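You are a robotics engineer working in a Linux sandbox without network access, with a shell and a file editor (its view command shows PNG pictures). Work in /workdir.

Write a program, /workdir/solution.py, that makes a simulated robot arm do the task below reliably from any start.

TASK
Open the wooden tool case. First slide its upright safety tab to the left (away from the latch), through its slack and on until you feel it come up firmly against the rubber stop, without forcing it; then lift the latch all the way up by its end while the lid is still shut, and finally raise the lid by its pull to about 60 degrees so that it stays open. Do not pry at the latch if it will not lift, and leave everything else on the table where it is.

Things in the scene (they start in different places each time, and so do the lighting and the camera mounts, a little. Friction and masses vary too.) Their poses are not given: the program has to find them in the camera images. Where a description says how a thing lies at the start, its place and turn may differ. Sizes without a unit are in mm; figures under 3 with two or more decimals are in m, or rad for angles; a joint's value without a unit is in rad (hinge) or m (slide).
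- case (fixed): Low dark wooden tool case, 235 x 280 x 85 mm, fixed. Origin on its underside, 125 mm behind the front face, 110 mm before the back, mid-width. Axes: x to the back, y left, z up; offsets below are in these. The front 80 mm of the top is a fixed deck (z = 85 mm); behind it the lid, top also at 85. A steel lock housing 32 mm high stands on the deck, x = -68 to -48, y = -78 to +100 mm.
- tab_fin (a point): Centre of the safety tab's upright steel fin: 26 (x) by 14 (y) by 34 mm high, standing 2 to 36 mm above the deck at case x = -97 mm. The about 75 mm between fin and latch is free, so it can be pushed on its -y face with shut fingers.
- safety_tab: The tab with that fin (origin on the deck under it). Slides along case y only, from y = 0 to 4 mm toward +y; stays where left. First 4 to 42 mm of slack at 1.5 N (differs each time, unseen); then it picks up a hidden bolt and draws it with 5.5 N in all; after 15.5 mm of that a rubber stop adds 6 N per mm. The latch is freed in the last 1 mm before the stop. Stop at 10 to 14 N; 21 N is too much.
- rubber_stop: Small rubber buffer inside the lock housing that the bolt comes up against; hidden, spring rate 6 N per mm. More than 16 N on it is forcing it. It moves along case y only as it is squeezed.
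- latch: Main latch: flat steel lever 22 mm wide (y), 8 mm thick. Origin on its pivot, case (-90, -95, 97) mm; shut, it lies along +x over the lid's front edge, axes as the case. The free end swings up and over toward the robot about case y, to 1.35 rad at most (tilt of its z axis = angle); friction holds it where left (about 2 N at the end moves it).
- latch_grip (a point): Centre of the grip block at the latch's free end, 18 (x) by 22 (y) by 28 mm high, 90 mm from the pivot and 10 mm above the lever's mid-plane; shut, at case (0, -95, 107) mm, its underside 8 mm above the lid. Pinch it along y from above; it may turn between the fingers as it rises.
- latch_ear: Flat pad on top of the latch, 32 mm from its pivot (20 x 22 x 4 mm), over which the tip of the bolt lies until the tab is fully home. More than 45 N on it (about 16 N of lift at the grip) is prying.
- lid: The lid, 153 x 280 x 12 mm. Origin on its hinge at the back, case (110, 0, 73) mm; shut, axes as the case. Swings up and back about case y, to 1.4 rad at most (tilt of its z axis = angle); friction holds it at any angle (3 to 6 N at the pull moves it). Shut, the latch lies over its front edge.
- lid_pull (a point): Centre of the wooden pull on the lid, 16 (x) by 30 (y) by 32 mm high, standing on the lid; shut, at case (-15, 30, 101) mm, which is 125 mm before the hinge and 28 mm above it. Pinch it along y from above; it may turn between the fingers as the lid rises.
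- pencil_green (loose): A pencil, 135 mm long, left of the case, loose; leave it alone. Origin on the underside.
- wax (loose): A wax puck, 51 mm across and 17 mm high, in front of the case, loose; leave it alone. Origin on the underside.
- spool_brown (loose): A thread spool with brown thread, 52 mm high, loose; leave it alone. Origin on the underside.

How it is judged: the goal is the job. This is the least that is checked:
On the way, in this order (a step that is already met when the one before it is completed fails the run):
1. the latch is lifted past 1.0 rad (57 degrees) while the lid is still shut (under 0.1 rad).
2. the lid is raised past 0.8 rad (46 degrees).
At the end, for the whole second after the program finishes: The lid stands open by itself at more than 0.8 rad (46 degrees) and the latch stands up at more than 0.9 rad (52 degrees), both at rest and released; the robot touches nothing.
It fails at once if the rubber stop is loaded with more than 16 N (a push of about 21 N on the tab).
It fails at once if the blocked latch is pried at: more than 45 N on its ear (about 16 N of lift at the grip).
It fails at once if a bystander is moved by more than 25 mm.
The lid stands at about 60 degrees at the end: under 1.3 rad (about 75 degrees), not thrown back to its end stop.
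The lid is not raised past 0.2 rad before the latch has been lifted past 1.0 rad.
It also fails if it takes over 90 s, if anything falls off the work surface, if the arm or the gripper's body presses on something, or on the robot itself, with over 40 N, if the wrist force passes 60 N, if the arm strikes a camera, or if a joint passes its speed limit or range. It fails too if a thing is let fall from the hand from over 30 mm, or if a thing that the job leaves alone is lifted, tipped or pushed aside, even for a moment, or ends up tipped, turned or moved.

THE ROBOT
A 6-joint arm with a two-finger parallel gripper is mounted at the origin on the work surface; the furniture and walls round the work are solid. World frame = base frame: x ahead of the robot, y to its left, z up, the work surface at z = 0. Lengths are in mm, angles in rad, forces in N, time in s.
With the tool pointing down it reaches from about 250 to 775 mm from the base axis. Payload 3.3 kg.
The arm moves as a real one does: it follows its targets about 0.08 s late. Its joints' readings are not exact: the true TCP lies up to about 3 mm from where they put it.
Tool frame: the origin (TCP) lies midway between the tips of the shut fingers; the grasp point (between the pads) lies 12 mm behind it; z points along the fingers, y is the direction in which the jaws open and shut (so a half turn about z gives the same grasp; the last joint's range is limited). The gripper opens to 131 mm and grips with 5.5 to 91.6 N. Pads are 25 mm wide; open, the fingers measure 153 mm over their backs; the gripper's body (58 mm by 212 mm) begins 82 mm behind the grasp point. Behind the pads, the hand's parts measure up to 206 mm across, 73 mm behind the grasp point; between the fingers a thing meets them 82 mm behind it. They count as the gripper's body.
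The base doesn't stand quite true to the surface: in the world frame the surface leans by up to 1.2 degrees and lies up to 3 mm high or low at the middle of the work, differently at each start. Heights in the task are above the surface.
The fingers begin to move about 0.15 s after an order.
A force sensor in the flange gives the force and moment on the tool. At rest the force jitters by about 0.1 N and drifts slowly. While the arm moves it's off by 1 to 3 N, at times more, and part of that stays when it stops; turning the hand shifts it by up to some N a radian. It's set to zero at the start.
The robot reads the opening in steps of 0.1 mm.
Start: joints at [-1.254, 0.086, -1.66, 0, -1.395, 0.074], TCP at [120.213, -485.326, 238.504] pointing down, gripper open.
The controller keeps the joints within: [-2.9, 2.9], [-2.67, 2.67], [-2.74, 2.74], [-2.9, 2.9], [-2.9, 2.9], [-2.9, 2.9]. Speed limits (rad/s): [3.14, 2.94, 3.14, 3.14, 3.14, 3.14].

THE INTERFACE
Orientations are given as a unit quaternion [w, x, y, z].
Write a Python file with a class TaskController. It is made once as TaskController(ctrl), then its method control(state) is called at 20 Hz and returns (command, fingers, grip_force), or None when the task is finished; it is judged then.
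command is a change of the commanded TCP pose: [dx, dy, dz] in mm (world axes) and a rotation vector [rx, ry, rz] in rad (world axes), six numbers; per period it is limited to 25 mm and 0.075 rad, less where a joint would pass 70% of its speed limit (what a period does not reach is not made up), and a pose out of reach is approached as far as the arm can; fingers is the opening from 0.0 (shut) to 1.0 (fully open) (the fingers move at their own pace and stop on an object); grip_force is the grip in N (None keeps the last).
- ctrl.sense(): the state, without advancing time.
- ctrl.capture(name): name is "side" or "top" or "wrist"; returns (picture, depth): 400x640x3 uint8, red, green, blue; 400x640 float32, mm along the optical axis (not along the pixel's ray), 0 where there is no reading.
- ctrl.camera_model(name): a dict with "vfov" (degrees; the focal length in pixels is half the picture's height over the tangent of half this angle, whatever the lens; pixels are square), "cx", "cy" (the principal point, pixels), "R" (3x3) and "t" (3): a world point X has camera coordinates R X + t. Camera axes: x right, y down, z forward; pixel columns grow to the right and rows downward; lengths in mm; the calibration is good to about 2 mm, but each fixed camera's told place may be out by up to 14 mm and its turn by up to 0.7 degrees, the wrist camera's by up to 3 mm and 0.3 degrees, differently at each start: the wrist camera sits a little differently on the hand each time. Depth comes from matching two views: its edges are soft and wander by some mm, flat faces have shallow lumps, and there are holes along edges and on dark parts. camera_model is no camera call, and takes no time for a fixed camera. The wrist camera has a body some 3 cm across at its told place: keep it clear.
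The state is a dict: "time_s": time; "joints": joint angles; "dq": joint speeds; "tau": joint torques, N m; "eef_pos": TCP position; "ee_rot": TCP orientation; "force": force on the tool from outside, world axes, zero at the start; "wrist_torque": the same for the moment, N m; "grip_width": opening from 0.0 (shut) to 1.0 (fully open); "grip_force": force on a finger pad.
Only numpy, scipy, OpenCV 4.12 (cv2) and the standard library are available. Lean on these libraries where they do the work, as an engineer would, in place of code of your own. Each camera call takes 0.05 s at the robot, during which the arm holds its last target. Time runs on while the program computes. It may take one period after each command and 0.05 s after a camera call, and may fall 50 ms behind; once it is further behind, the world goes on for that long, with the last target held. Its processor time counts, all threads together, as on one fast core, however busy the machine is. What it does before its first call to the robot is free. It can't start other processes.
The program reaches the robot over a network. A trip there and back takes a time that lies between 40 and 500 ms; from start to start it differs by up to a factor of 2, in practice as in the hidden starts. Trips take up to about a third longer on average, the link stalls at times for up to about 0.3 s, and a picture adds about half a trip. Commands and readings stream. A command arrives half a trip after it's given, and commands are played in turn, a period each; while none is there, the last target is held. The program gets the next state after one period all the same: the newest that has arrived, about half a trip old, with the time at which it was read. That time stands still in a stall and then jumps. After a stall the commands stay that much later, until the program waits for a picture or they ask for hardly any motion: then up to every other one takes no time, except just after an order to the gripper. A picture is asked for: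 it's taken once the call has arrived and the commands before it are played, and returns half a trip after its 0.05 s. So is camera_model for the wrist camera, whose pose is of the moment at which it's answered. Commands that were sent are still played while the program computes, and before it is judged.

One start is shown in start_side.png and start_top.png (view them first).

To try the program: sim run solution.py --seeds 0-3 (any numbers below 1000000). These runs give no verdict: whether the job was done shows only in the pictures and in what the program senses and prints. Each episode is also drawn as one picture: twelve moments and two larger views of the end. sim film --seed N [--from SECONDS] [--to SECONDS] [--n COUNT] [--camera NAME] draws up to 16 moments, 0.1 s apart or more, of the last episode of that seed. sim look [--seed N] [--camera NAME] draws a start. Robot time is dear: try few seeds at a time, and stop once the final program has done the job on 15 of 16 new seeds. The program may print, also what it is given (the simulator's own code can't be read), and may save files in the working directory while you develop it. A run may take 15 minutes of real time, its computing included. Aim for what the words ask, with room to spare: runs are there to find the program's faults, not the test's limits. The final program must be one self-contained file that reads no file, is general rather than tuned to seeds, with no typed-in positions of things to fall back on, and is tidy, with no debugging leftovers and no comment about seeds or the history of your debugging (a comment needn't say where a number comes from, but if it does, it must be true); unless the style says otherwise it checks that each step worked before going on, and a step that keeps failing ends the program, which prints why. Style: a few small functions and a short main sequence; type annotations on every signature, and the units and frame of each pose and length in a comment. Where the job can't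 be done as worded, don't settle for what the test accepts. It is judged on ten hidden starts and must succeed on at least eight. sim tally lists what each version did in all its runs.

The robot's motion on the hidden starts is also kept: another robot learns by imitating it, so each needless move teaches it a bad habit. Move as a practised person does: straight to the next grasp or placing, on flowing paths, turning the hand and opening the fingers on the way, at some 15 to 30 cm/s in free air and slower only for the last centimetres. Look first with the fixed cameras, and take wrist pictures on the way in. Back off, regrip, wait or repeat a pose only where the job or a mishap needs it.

View /workdir/start_side.png

View /workdir/start_top.png

```bash
cd /workdir; ls -la; sim --help; sim run --help; sim look --help; sim film --help; nproc; python3 -V
```

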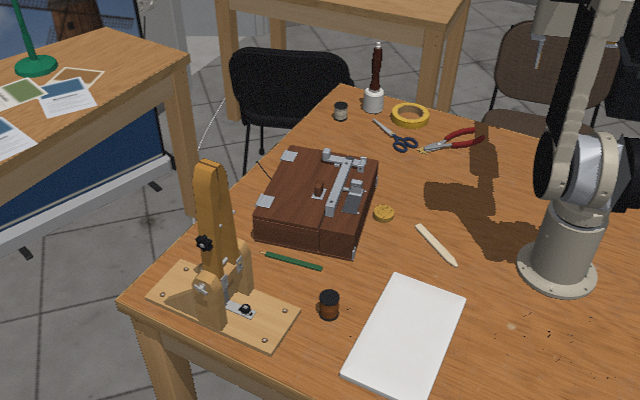

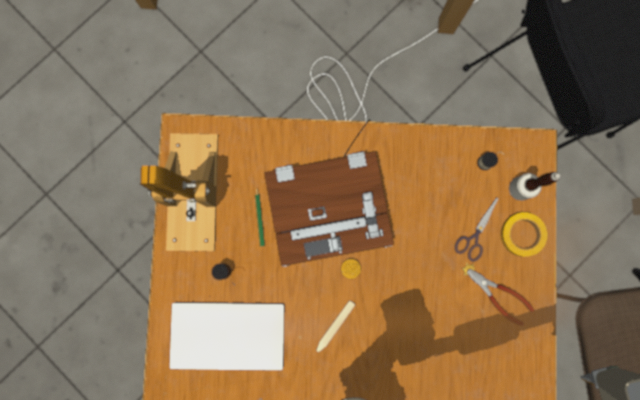

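```text
total 776
drwxr-xr-x  3 agent agent   4096 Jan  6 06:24 .
drwxr-xr-x 23 root  root    4096 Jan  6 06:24 ..
drwxr-xr-x  2 agent agent   4096 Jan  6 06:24 pics
-rw-r--r--  1 agent agent 441232 Jan  1  1970 start_side.png
-rw-r--r--  1 agent agent 338481 Jan  1  1970 start_top.png
usage: sim [-h] {run,look,film,tally} ...

positional arguments:
  {run,look,film,tally}

options:
  -h, --help            show this help message and exit
usage: sim run [-h] [--seeds SEEDS] [--film] program

positional arguments:
  program

options:
  -h, --help     show this help message and exit
  --seeds SEEDS
  --film
usage: sim look [-h] [--seed SEED] [--camera CAMERA]

options:
  -h, --help       show this help message and exit
  --seed SEED
  --camera CAMERA
usage: sim film [-h] [--seed SEED] [--from START] [--to STOP] [--n N]
                [--camera CAMERA]

options:
  -h, --help       show this help message and exit
  --seed SEED
  --from START
  --to STOP
  --n N
  --camera CAMERA
4
Python 3.13.15
```

```bash
cd /workdir; for s in 1 2 3; do sim look --seed $s; done; sim look --seed 1 --camera wrist; ls pics; sim tally; python3 -c "import cv2,scipy,numpy;print(cv2.__version__,scipy.__version__,numpy.__version__)"; python3 -c "import matplotlib"
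```

```text
picture: /workdir/pics/look_1.png
picture: /workdir/pics/look_2.png
picture: /workdir/pics/look_3.png
picture: /workdir/pics/look_4.png
look_1.png
look_2.png
look_3.png
look_4.png
no runs yet
4.12.0 1.16.1 2.3.5
Traceback (most recent call last):
  File "<string>", line 1, in <module>
    import matplotlib
ModuleNotFoundError: No module named 'matplotlib'
```

View /workdir/pics/look_1.png

View /workdir/pics/look_2.png

View /workdir/pics/look_3.png

View /workdir/pics/look_4.png

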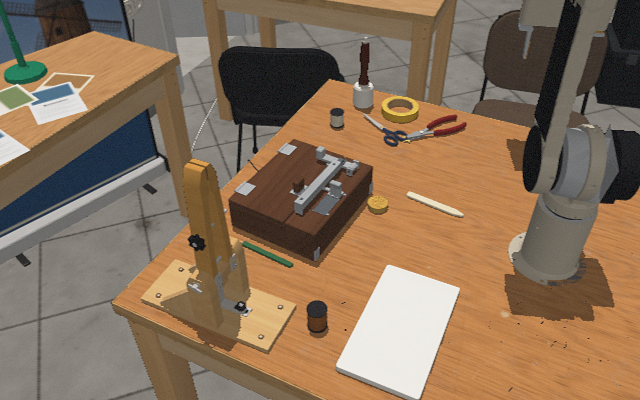

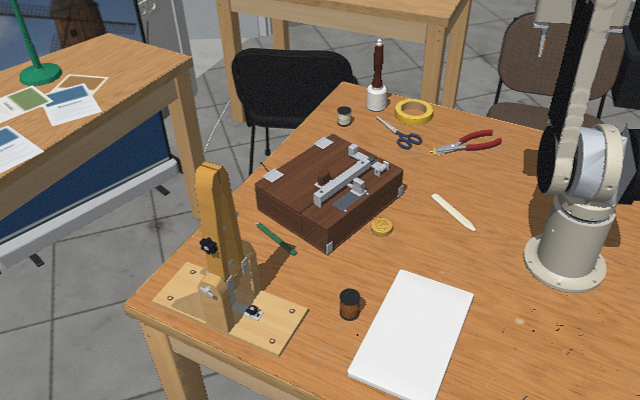

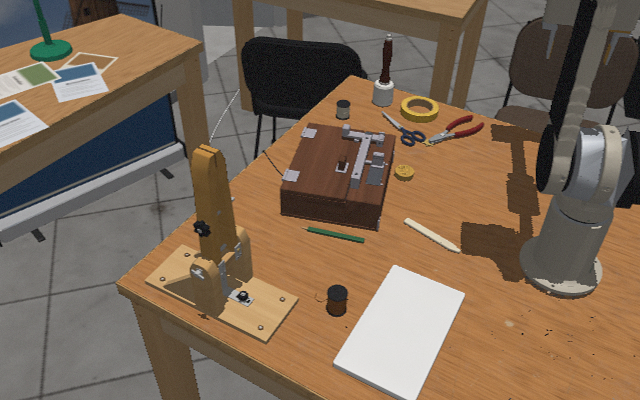

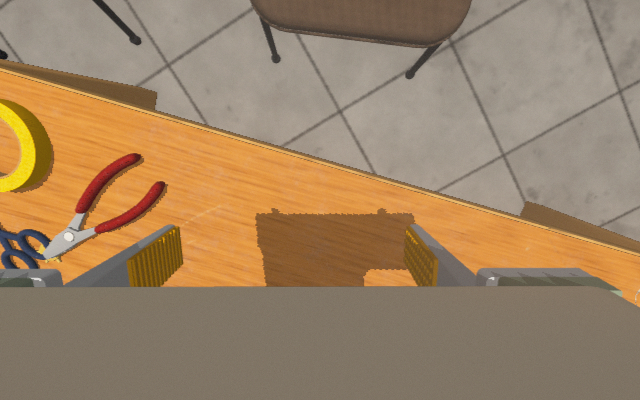

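```bash
cd /workdir; mkdir -p data; cat > grab.py <<'E'
import numpy as np, pickle, time, os
class TaskController:
    def __init__(s, ctrl): s.c=ctrl
    def control(s, st):
        d={'st':st}
        for n in ('top','side','wrist'):
            t=s.c.sense()['time_s']
            d[n]=(s.c.capture(n), s.c.camera_model(n))
            print(n,t,s.c.sense()['time_s'],d[n][1])
        print(st)
        k=len(os.listdir('/workdir/data'))
        pickle.dump(d,open(f'/workdir/data/g{k}_{os.getpid()}.pk','wb'))
        return None
E
sim run grab.py --seeds 0-3; ls data
```

```text
seed 0: ran (2.3 s)
  peaks (forces smoothed over 0.04 s; joint_speed as a share of its limit): {'wrist_N': 0.03, 'joint_speed': 0.0}
  printed:
    top 0.0 0.1917 {'vfov': 40.43779098984838, 'cx': 320.86042090852743, 'cy': 212.079163423313, 'R': array([[-0.00300568, -0.99994358, -0.01018816],
           [-0.99812392,  0.00362294, -0.0611189 ],
           [ 0.06115236,  0.00998534, -0.99807849]]), 't': array([ 125.63596911,  544.77001821, 1376.57923404])}
    side 0.1917 0.5083 {'vfov': 38.19433142838548, 'cx': 322.0380242206092, 'cy': 191.4332377680483, 'R': array([[-0.89872208, -0.43835656, -0.01192277],
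           [-0.27551239,  0.58559262, -0.76234782],
           [ 0.34116205, -0.68185395, -0.64705769]]), 't': array([ 505.81717255,  148.31505842, 1272.12747432])}
    wrist 0.5083 0.9167 {'vfov': 62.67016474730815, 'cx': 322.76590906524626, 'cy': 198.58616568749483, 'R': array([[-9.70719203e-01, -2.40216502e-01, -5.11130712e-04],
           [-2.33783716e-01,  9.44230785e-01,  2.31890921e-01],
           [-5.52214005e-02,  2.25220464e-01, -9.72741661e-01]]), 't': array([-16.26036768, 456.66482346, 541.21419686])}
    {'time_s': 0.0, 'joints': array([-1.25400973e+00,  8.64843084e-02, -1.66076664e+00,  1.19405911e-04,
           -1.39520587e+00,  7.39680089e-02]), 'dq': array([ 1.43335710e-03, -6.90082464e-04, -2.74765436e-03, -1.35422754e-03,
           -2.39258126e-03,  6.04056946e-05]), 'tau': array([-1.04071153e-01, -2.81770144e+01,  2.31266050e+01, -9.93407249e-01,
            3.99817423e-02,  2.79795698e-03]), 'eef_pos': array([ 120.17834076, -485.10549524,  238.08986561]), 'ee_rot': array([-2.89246039e-04,  7.87533793e-01, -6.16271315e-01, -3.26329227e-04]), 'force': array([0., 0., 0.]), 'wrist_torque': array([-6.27189659e-05, -8.82475888e-04,  5.33818842e-04]), 'grip_force': 0.0, 'grip_width': 0.9998932764140877}
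seed 1: ran (2.46 s)
  peaks (forces smoothed over 0.04 s; joint_speed as a share of its limit): {'wrist_N': 0.02, 'joint_speed': 0.0}
  printed:
    top 0.0 0.2167 {'vfov': 40.43779098984838, 'cx': 320.86042090852743, 'cy': 212.079163423313, 'R': array([[-0.01899603, -0.99981753,  0.002013  ],
           [-0.99959712,  0.0189493 , -0.02113129],
           [ 0.02108929, -0.0024136 , -0.99977468]]), 't': array([ 125.58865495,  499.4851247 , 1385.82150419])}
    side 0.2167 0.575 {'vfov': 38.19433142838548, 'cx': 322.0380242206092, 'cy': 191.4332377680483, 'R': array([[-0.907994  , -0.41877165,  0.0133116 ],
           [-0.2826231 ,  0.58871926, -0.75732016],
           [ 0.30930742, -0.69140433, -0.65290809]]), 't': array([ 499.56310452,  154.31328691, 1301.0714695 ])}
    wrist 0.575 1.075 {'vfov': 62.67016474730815, 'cx': 322.76590906524626, 'cy': 198.58616568749483, 'R': array([[-9.70721366e-01, -2.40207776e-01, -5.03191151e-04],
           [-2.33773358e-01,  9.44232990e-01,  2.31892382e-01],
           [-5.52272238e-02,  2.25220523e-01, -9.72741317e-01]]), 't': array([-16.26222793, 456.66606852, 541.21089035])}
    {'time_s': 0.0, 'joints': array([-1.25400508e+00,  8.65013315e-02, -1.66078938e+00,  9.66544753e-05,
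           -1.39519843e+00,  7.40075866e-02]), 'dq': array([-0.00073642,  0.00048764, -0.00181038, -0.00024048,  0.00191628,
            0.00183462]), 'tau': array([ 3.57953819e-01, -2.84283931e+01,  1.91389033e+01, -9.24617552e-01,
            2.49324050e-02,  6.49577621e-03]), 'eef_pos': array([ 120.17078197, -485.10004498,  238.07194514]), 'ee_rot': array([-2.88920888e-04,  7.87524253e-01, -6.16283496e-01, -3.45991880e-04]), 'force': array([0., 0., 0.]), 'wrist_torque': array([0.0102284 , 0.00681854, 0.00385417]), 'grip_force': 0.0, 'grip_width': 0.9998932764140877}
seed 2: ran (2.14 s)
  peaks (forces smoothed over 0.04 s; joint_speed as a share of its limit): {'wrist_N': 0.03, 'joint_speed': 0.0}
  printed:
    top 0.0 0.2333 {'vfov': 40.43779098984838, 'cx': 320.86042090852743, 'cy': 212.079163423313, 'R': array([[-0.03062534, -0.99931539, -0.0207566 ],
           [-0.99731321,  0.03193338, -0.06592894],
           [ 0.06654663,  0.01868174, -0.99760841]]), 't': array([ 129.75144525,  528.02615382, 1397.45974895])}
    side 0.2333 0.45 {'vfov': 38.19433142838548, 'cx': 322.0380242206092, 'cy': 191.4332377680483, 'R': array([[-0.89564172, -0.44338227, -0.03518625],
           [-0.26759615,  0.60035737, -0.75363342],
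           [ 0.35527202, -0.66556983, -0.65635249]]), 't': array([ 552.94175283,  143.5156594 , 1268.82520452])}
    wrist 0.45 0.7833 {'vfov': 62.67016474730815, 'cx': 322.76590906524626, 'cy': 198.58616568749483, 'R': array([[-9.70718790e-01, -2.40218169e-01, -5.12755846e-04],
           [-2.33785640e-01,  9.44230032e-01,  2.31892045e-01],
           [-5.52205230e-02,  2.25221840e-01, -9.72741392e-01]]), 't': array([-16.25230427, 456.66657519, 541.21036025])}
    {'time_s': 0.0, 'joints': array([-1.25397254e+00,  8.64988553e-02, -1.66077789e+00,  1.19811053e-04,
           -1.39521838e+00,  7.40194148e-02]), 'dq': array([-0.00086861, -0.00123022,  0.00182785,  0.00104854,  0.00167939,
           -0.00198889]), 'tau': array([-2.11884074e-01, -2.20443900e+01,  2.31347503e+01, -1.00947325e+00,
            4.75791916e-02, -5.03290974e-03]), 'eef_pos': array([ 120.19345559, -485.09166802,  238.07737435]), 'ee_rot': array([-3.00050248e-04,  7.87529382e-01, -6.16276939e-01, -3.42142471e-04]), 'force': array([0., 0., 0.]), 'wrist_torque': array([-0.00015702,  0.00148596,  0.00112055]), 'grip_force': 0.0, 'grip_width': 0.9998932764140877}
seed 3: ran (2.07 s)
  peaks (forces smoothed over 0.04 s; joint_speed as a share of its limit): {'wrist_N': 0.02, 'joint_speed': 0.0}
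  printed:
    top 0.0 0.1583 {'vfov': 40.43779098984838, 'cx': 320.86042090852743, 'cy': 212.079163423313, 'R': array([[-0.01217152, -0.99991554, -0.00455672],
           [-0.9978043 ,  0.01244227, -0.06505209],
           [ 0.06510329,  0.00375494, -0.99787147]]), 't': array([ 110.12840526,  519.00000249, 1390.53419729])}
    side 0.1583 0.375 {'vfov': 38.19433142838548, 'cx': 322.0380242206092, 'cy': 191.4332377680483, 'R': array([[-0.87691558, -0.48062811,  0.00395983],
           [-0.31095556,  0.56102397, -0.76717582],
           [ 0.36650471, -0.67397976, -0.64142465]]), 't': array([ 519.53477399,  167.34519798, 1270.96914462])}
    wrist 0.375 0.725 {'vfov': 62.67016474730815, 'cx': 322.76590906524626, 'cy': 198.58616568749483, 'R': array([[-9.70717640e-01, -2.40222804e-01, -5.17768219e-04],
           [-2.33791270e-01,  9.44228607e-01,  2.31892173e-01],
           [-5.52168966e-02,  2.25222873e-01, -9.72741359e-01]]), 't': array([-16.25376358, 456.66849147, 541.21069338])}
    {'time_s': 0.0, 'joints': array([-1.25398143e+00,  8.65027012e-02, -1.66079234e+00,  1.23048188e-04,
           -1.39517601e+00,  7.39996494e-02]), 'dq': array([-0.00126583,  0.00146555, -0.00034956,  0.00160553,  0.00077331,
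           -0.00140071]), 'tau': array([-4.55639258e-01, -2.24353430e+01,  2.30420022e+01, -1.04399710e+00,
            3.38204644e-03, -9.81334108e-04]), 'eef_pos': array([ 120.19279792, -485.10031401,  238.06857176]), 'ee_rot': array([-2.94683565e-04,  7.87532563e-01, -6.16272883e-01, -3.31251705e-04]), 'force': array([0., 0., 0.]), 'wrist_torque': array([-0.00805225,  0.0012612 ,  0.00613843]), 'grip_force': 0.0, 'grip_width': 0.9998932764140877}
4 run
g0_943.pk
g1_944.pk
g2_940.pk
g3_939.pk
```

```bash
cd /workdir; cat > v.py <<'E'
import numpy as np, pickle, cv2, glob
from scipy.spatial.transform import Rotation as Ro
def cloud(dep,m):
    f=200/np.tan(np.radians(m['vfov'])/2); v,u=np.mgrid[:400,:640]
    P=np.stack([(u-m['cx'])/f*dep,(v-m['cy'])/f*dep,dep],-1)
    return (P-m['t'])@m['R']
if __name__=='__main__':
  rows=[]
  for f in sorted(glob.glob('data/g*')):
    d=pickle.load(open(f,'rb')); row=[]
    for n,sl in (('top',np.s_[120:290,240:420]),('side',np.s_[110:280,230:410])):
        (im,dep),m=d[n]; X=cloud(dep,m)
        z=cv2.applyColorMap(np.clip((X[...,2]+10)*255/150,0,255).astype('u1'),cv2.COLORMAP_TURBO); z[dep==0]=0
        row+=[im[sl][...,::-1],z[sl]]
        print(n,-m['R'].T@m['t'])
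    rows.append(np.hstack(row))
  cv2.imwrite('o.png',cv2.resize(np.vstack(rows),None,fx=2,fy=2,interpolation=0))
  st=d['st']; R=Ro.from_quat(st['ee_rot'],scalar_first=True).as_matrix(); m=d['wrist'][1]
  print(R, R.T@(-m['R'].T@m['t']-st['eef_pos']), R.T@m['R'].T)
  (im,dep),m=d['wrist']; X=(cloud(dep,m)-st['eef_pos'])@R
  z=cv2.applyColorMap(np.clip(dep/2.5,0,255).astype('u1'),cv2.COLORMAP_TURBO); z[dep==0]=0
  cv2.imwrite('o2.png',np.vstack([im[...,::-1],z]))
E
python3 v.py
```

View /workdir/o.png

View /workdir/o2.png

```text
top [ 428.67251486   98.44019989 1421.83825526]
side [  41.80888771 1012.4258326   941.55685631]
top [ 437.58489946   86.69398081 1431.62300067]
side [  82.86384826 1003.49565768  960.41073183]
top [ 472.44359138  119.44565835 1395.81120829]
side [  94.78174439 1017.9221064   959.69467067]
top [ 459.94453425  109.90960522 1408.50987258]
side [  61.45008123 1002.2812121   942.23826015]
[[ 2.40419119e-01 -9.70669162e-01 -1.57482514e-04]
 [-9.70668785e-01 -2.40419165e-01  8.57796745e-04]
 [-8.70498663e-04 -5.33673769e-05 -9.99999620e-01]] [  69.78719418   16.60927125 -182.52869912] [[-2.08350937e-04 -9.72943284e-01 -2.31043984e-01]
 [ 9.99999873e-01 -9.69082128e-05 -4.93692647e-04]
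 [ 4.57944886e-04 -2.31044058e-01  9.72943181e-01]]
```

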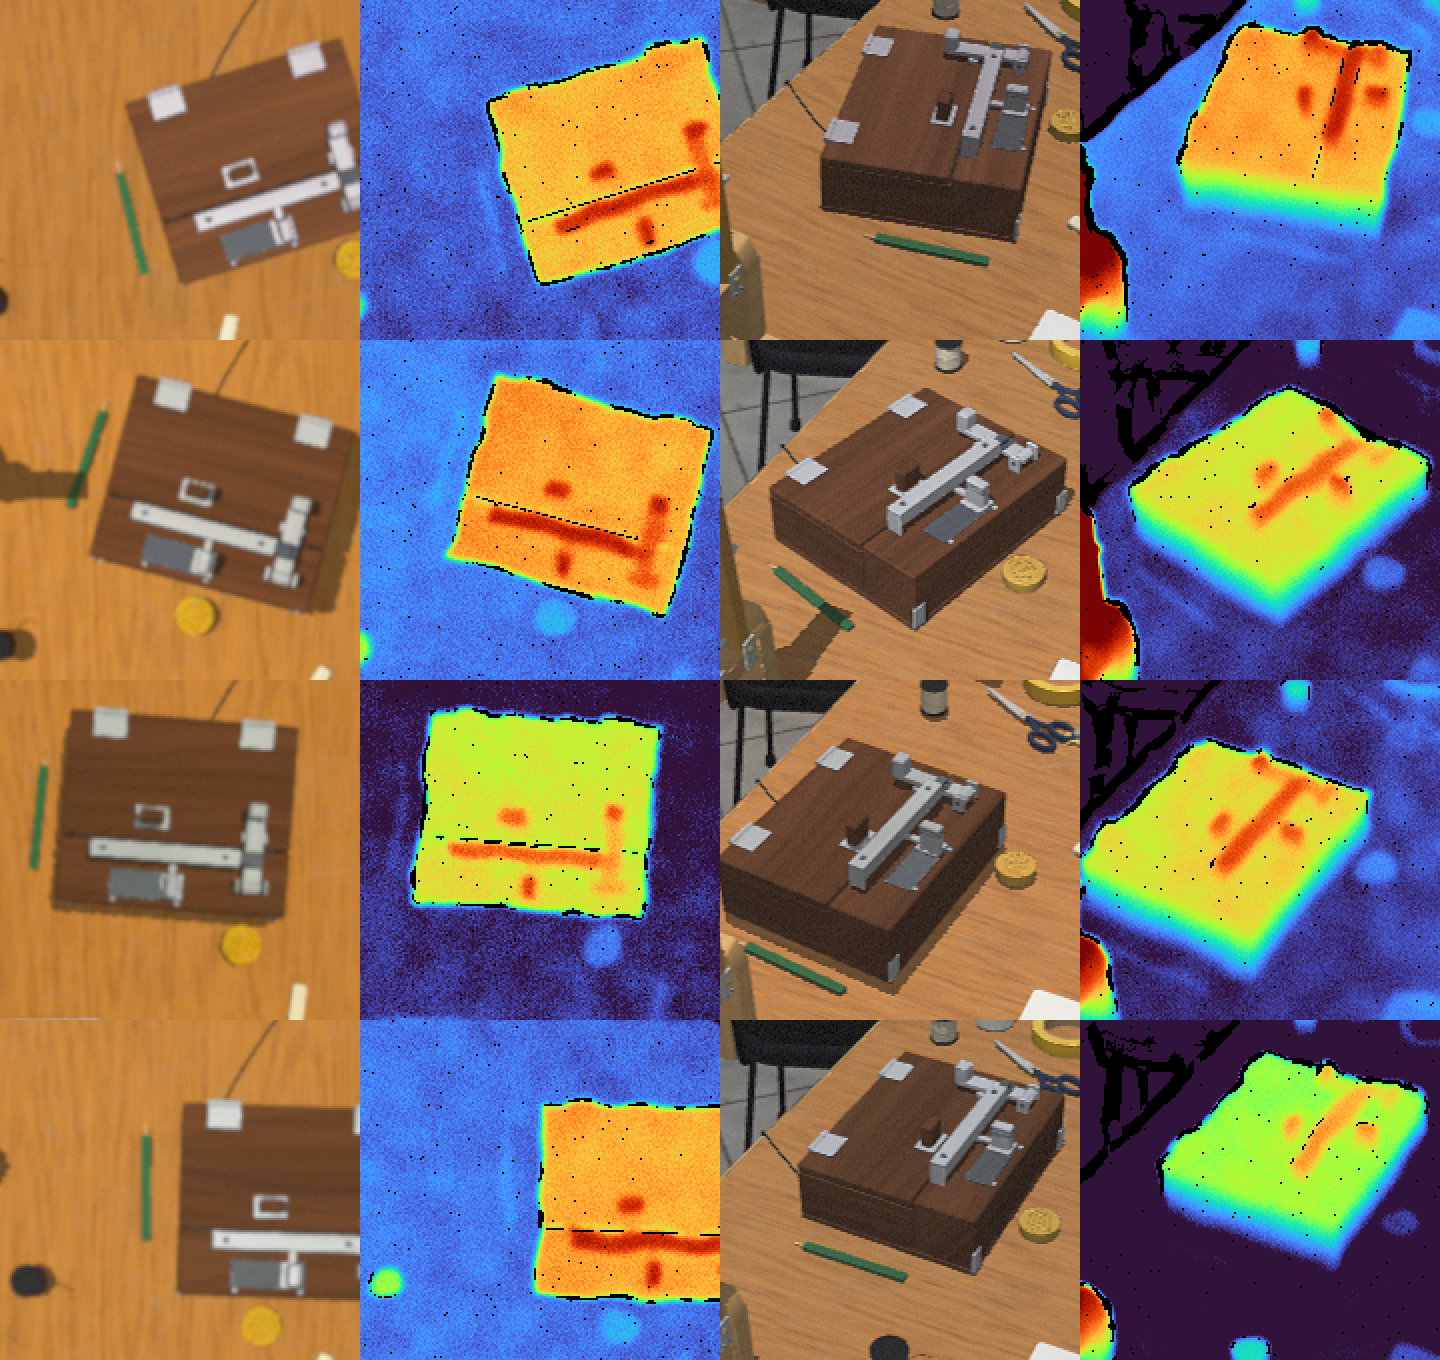

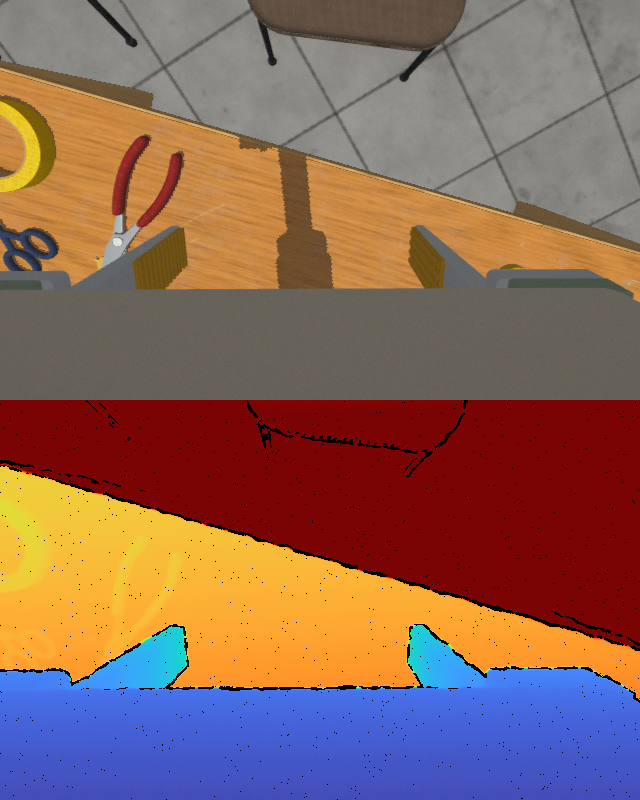

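```bash
cd /workdir; cat > look.py <<'E'
import numpy as np, pickle, cv2, os
from scipy.spatial.transform import Rotation as Ro
def cloud(dep,m):
    f=200/np.tan(np.radians(m['vfov'])/2); v,u=np.mgrid[:400,:640]
    P=np.stack([(u-m['cx'])/f*dep,(v-m['cy'])/f*dep,dep],-1)
    return ((P-m['t'])@m['R'])[dep>0]
def plane(P,bands):
    c=np.array([0,0,np.median(P[:,2])]); A=np.c_[P[:,:2],np.ones(len(P))]
    for b in bands:
        k=abs(P[:,2]-A@c)<b; c=np.linalg.lstsq(A[k],P[k,2],rcond=None)[0]
    return c
def coarse(P):
    P=P[(P[:,0]>150)&(P[:,0]<900)&(abs(P[:,1])<500)&(P[:,2]>-50)]
    c=plane(P[P[:,2]<45][::5],(25,12,6)); h=P[:,2]-P[:,:2]@c[:2]-c[2]
    k=(h>70)&(h<135); P=P[k]; h=h[k]
    ij=((P[:,:2]-[150,-500])/5).astype(int); g=np.zeros((151,201),'u1'); g[ij[:,0],ij[:,1]]=1
    g=cv2.morphologyEx(g,cv2.MORPH_OPEN,np.ones((3,3),'u1'))
    n,lab,st,_=cv2.connectedComponentsWithStats(g); k=lab[ij[:,0],ij[:,1]]==1+np.argmax(st[1:,4])
    ctr,sz,a=cv2.minAreaRect(P[k,:2].astype('f4')); a=np.radians(a)+(np.pi/2 if sz[0]>sz[1] else 0)
    ex=np.array([np.cos(a),np.sin(a)])
    if (P[k&(h>102),:2].mean(0)-ctr)@ex>0: ex=-ex
    print(ctr,sz,np.degrees(np.arctan2(ex[1],ex[0])))
    return np.r_[ctr+7.5*ex,0],np.arctan2(ex[1],ex[0])
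class TaskController:
    def __init__(s, ctrl): s.c=ctrl; s.g=s.run()
    def control(s, st):
        s.st=st; return next(s.g,None)
    def run(s):
        c=s.c; d={'st0':s.st}
        d['top']=(c.capture('top'),c.camera_model('top'))
        o,yaw=coarse(cloud(d['top'][0][1],d['top'][1])); d['coarse']=(o,yaw)
        d['wrist0']=(c.capture('wrist'),c.camera_model('wrist'))
        Rc=Ro.from_euler('z',yaw); goal=o+Rc.apply([-97,-40,195]); Rg=Rc*Ro.from_euler('x',np.pi)
        p=s.st['eef_pos']; R=Ro.from_quat(s.st['ee_rot'],scalar_first=True)
        D=np.r_[goal-p,(Rg*R.inv()).as_rotvec()]; n=56; t=np.linspace(0,1,n+1); u=3*t**2-2*t**3
        log=[]
        for k in np.diff(u):
            yield D*k,0.0,20.0
            log.append(s.st)
        t0=c.sense()['time_s']; im=c.capture('wrist'); d['st1']=c.sense(); d['wrist']=(im,c.camera_model('wrist')); d['st2']=c.sense()
        print(t0,d['st1']['time_s'],d['st2']['time_s'],goal,d['st1']['eef_pos'],d['st2']['eef_pos'])
        for k in range(8):
            yield np.zeros(6),0.0,20.0
            log.append(s.st)
        print(s.st['eef_pos'],s.st['force'],s.st['joints'],s.st['grip_width'],s.st['grip_force'])
        d['log']=log
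        pickle.dump(d,open(f'/workdir/data/l_{int(o[0])}_{int(o[1])}.pk','wb'))
E
python3 - <<'E'
import glob,pickle,look
for f in sorted(glob.glob('data/g*')):
    d=pickle.load(open(f,'rb'))
    for n in ('top','side'): look.coarse(look.cloud(d[n][0][1],d[n][1]))
E
sim run look.py --seeds 0-3
```

```text
(545.8250732421875, -17.156082153320312) (239.75656127929688, 280.3736877441406) 16.503334045410156
(542.39794921875, 0.873504638671875) (237.15716552734375, 274.8955993652344) 16.196643829345703
(565.9556884765625, 37.04985046386719) (280.048828125, 239.2776336669922) -16.400291442871104
(572.08203125, 56.95008087158203) (272.99658203125, 242.4716033935547) -15.216712951660154
(566.1201171875, 98.29332733154297) (279.3627014160156, 237.88555908203125) -5.656982421875018
(569.626708984375, 80.72245788574219) (272.173095703125, 242.5138397216797) -5.782371520996093
(545.4008178710938, -37.7205810546875) (276.74078369140625, 235.81875610351562) -2.264068603515617
(533.2908325195312, -31.568740844726562) (282.3858947753906, 239.5799560546875) -2.242584228515636
seed 0: ran (5.82 s)
  peaks (forces smoothed over 0.04 s; joint_speed as a share of its limit): {'wrist_N': 0.97, 'joint_speed': 0.23}
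  printed:
    (545.4008178710938, -37.7205810546875) (276.74078369140625, 235.81875610351562) -2.264068603515617
    3.4667 3.775 3.9333 [454.39047785 -74.1536431  195.        ] [454.1012866  -74.20847983 195.21408303] [454.10315957 -74.21081991 195.2241983 ]
    [454.44210559 -74.23600871 195.54106021] [-5.33289988 -2.5261294  -0.20309268] [-8.16692625e-02  9.67212336e-03 -1.83317674e+00  1.31587148e-04
     -1.29770151e+00 -4.23791725e-02] 0.00384204909284952 0.0
seed 1: ran (5.97 s)
  peaks (forces smoothed over 0.04 s; joint_speed as a share of its limit): {'wrist_N': 1.19, 'joint_speed': 0.31}
  printed:
    (566.1201171875, 98.29332733154297) (279.3627014160156, 237.88555908203125) -5.656982421875018
    3.5667 3.8917 4.0667 [473.11308941  67.31038388 195.        ] [472.66761017  67.22158867 195.20380329] [472.67352635  67.20992839 195.20495895]
    [473.0707905   67.29942224 195.5787237 ] [ 0.70684604  3.72314301 -0.14814383] [ 2.18657075e-01  5.37691180e-02 -1.78779427e+00  1.16289944e-04
     -1.29900551e+00  3.17295393e-01] 0.00384204909284952 0.0
seed 2: ran (5.54 s)
  peaks (forces smoothed over 0.04 s; joint_speed as a share of its limit): {'wrist_N': 1.05, 'joint_speed': 0.28}
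  printed:
    (565.9556884765625, 37.04985046386719) (280.048828125, 239.2776336669922) -16.400291442871104
    3.3583 3.6 3.7167 [468.80336283  23.94734605 195.        ] [468.37412016  23.93894149 195.19595502] [468.36626897  23.94271224 195.19772226]
    [468.74362925  23.98662026 195.56238434] [0.22469066 0.53190766 0.4645557 ] [ 1.29878677e-01  3.23347163e-02 -1.81005997e+00  1.06745907e-04
     -1.29819949e+00  4.16138907e-01] 0.00384204909284952 0.0
seed 3: ran (5.51 s)
  peaks (forces smoothed over 0.04 s; joint_speed as a share of its limit): {'wrist_N': 0.88, 'joint_speed': 0.22}
  printed:
    (545.8250732421875, -17.156082153320312) (239.75656127929688, 280.3736877441406) 16.503334045410156
    3.2917 3.5583 3.675 [471.37503179 -80.93257726 195.        ] [471.10744106 -81.10715423 195.25063608] [471.11689289 -81.12233611 195.2691821 ]
    [471.40915931 -81.13028344 195.54616727] [-1.6381487  -0.30539775 -0.28692365] [-9.31766855e-02  5.51404691e-02 -1.78642906e+00  1.26538984e-04
     -1.29907992e+00 -3.81533900e-01] 0.00384204909284952 0.0
seed 0 drawn, picture: /workdir/pics/film_8_0.png
seed 1 drawn, picture: /workdir/pics/film_8_1.png
seed 2 drawn, picture: /workdir/pics/film_8_2.png
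seed 3 drawn, picture: /workdir/pics/film_8_3.png
4 run
```

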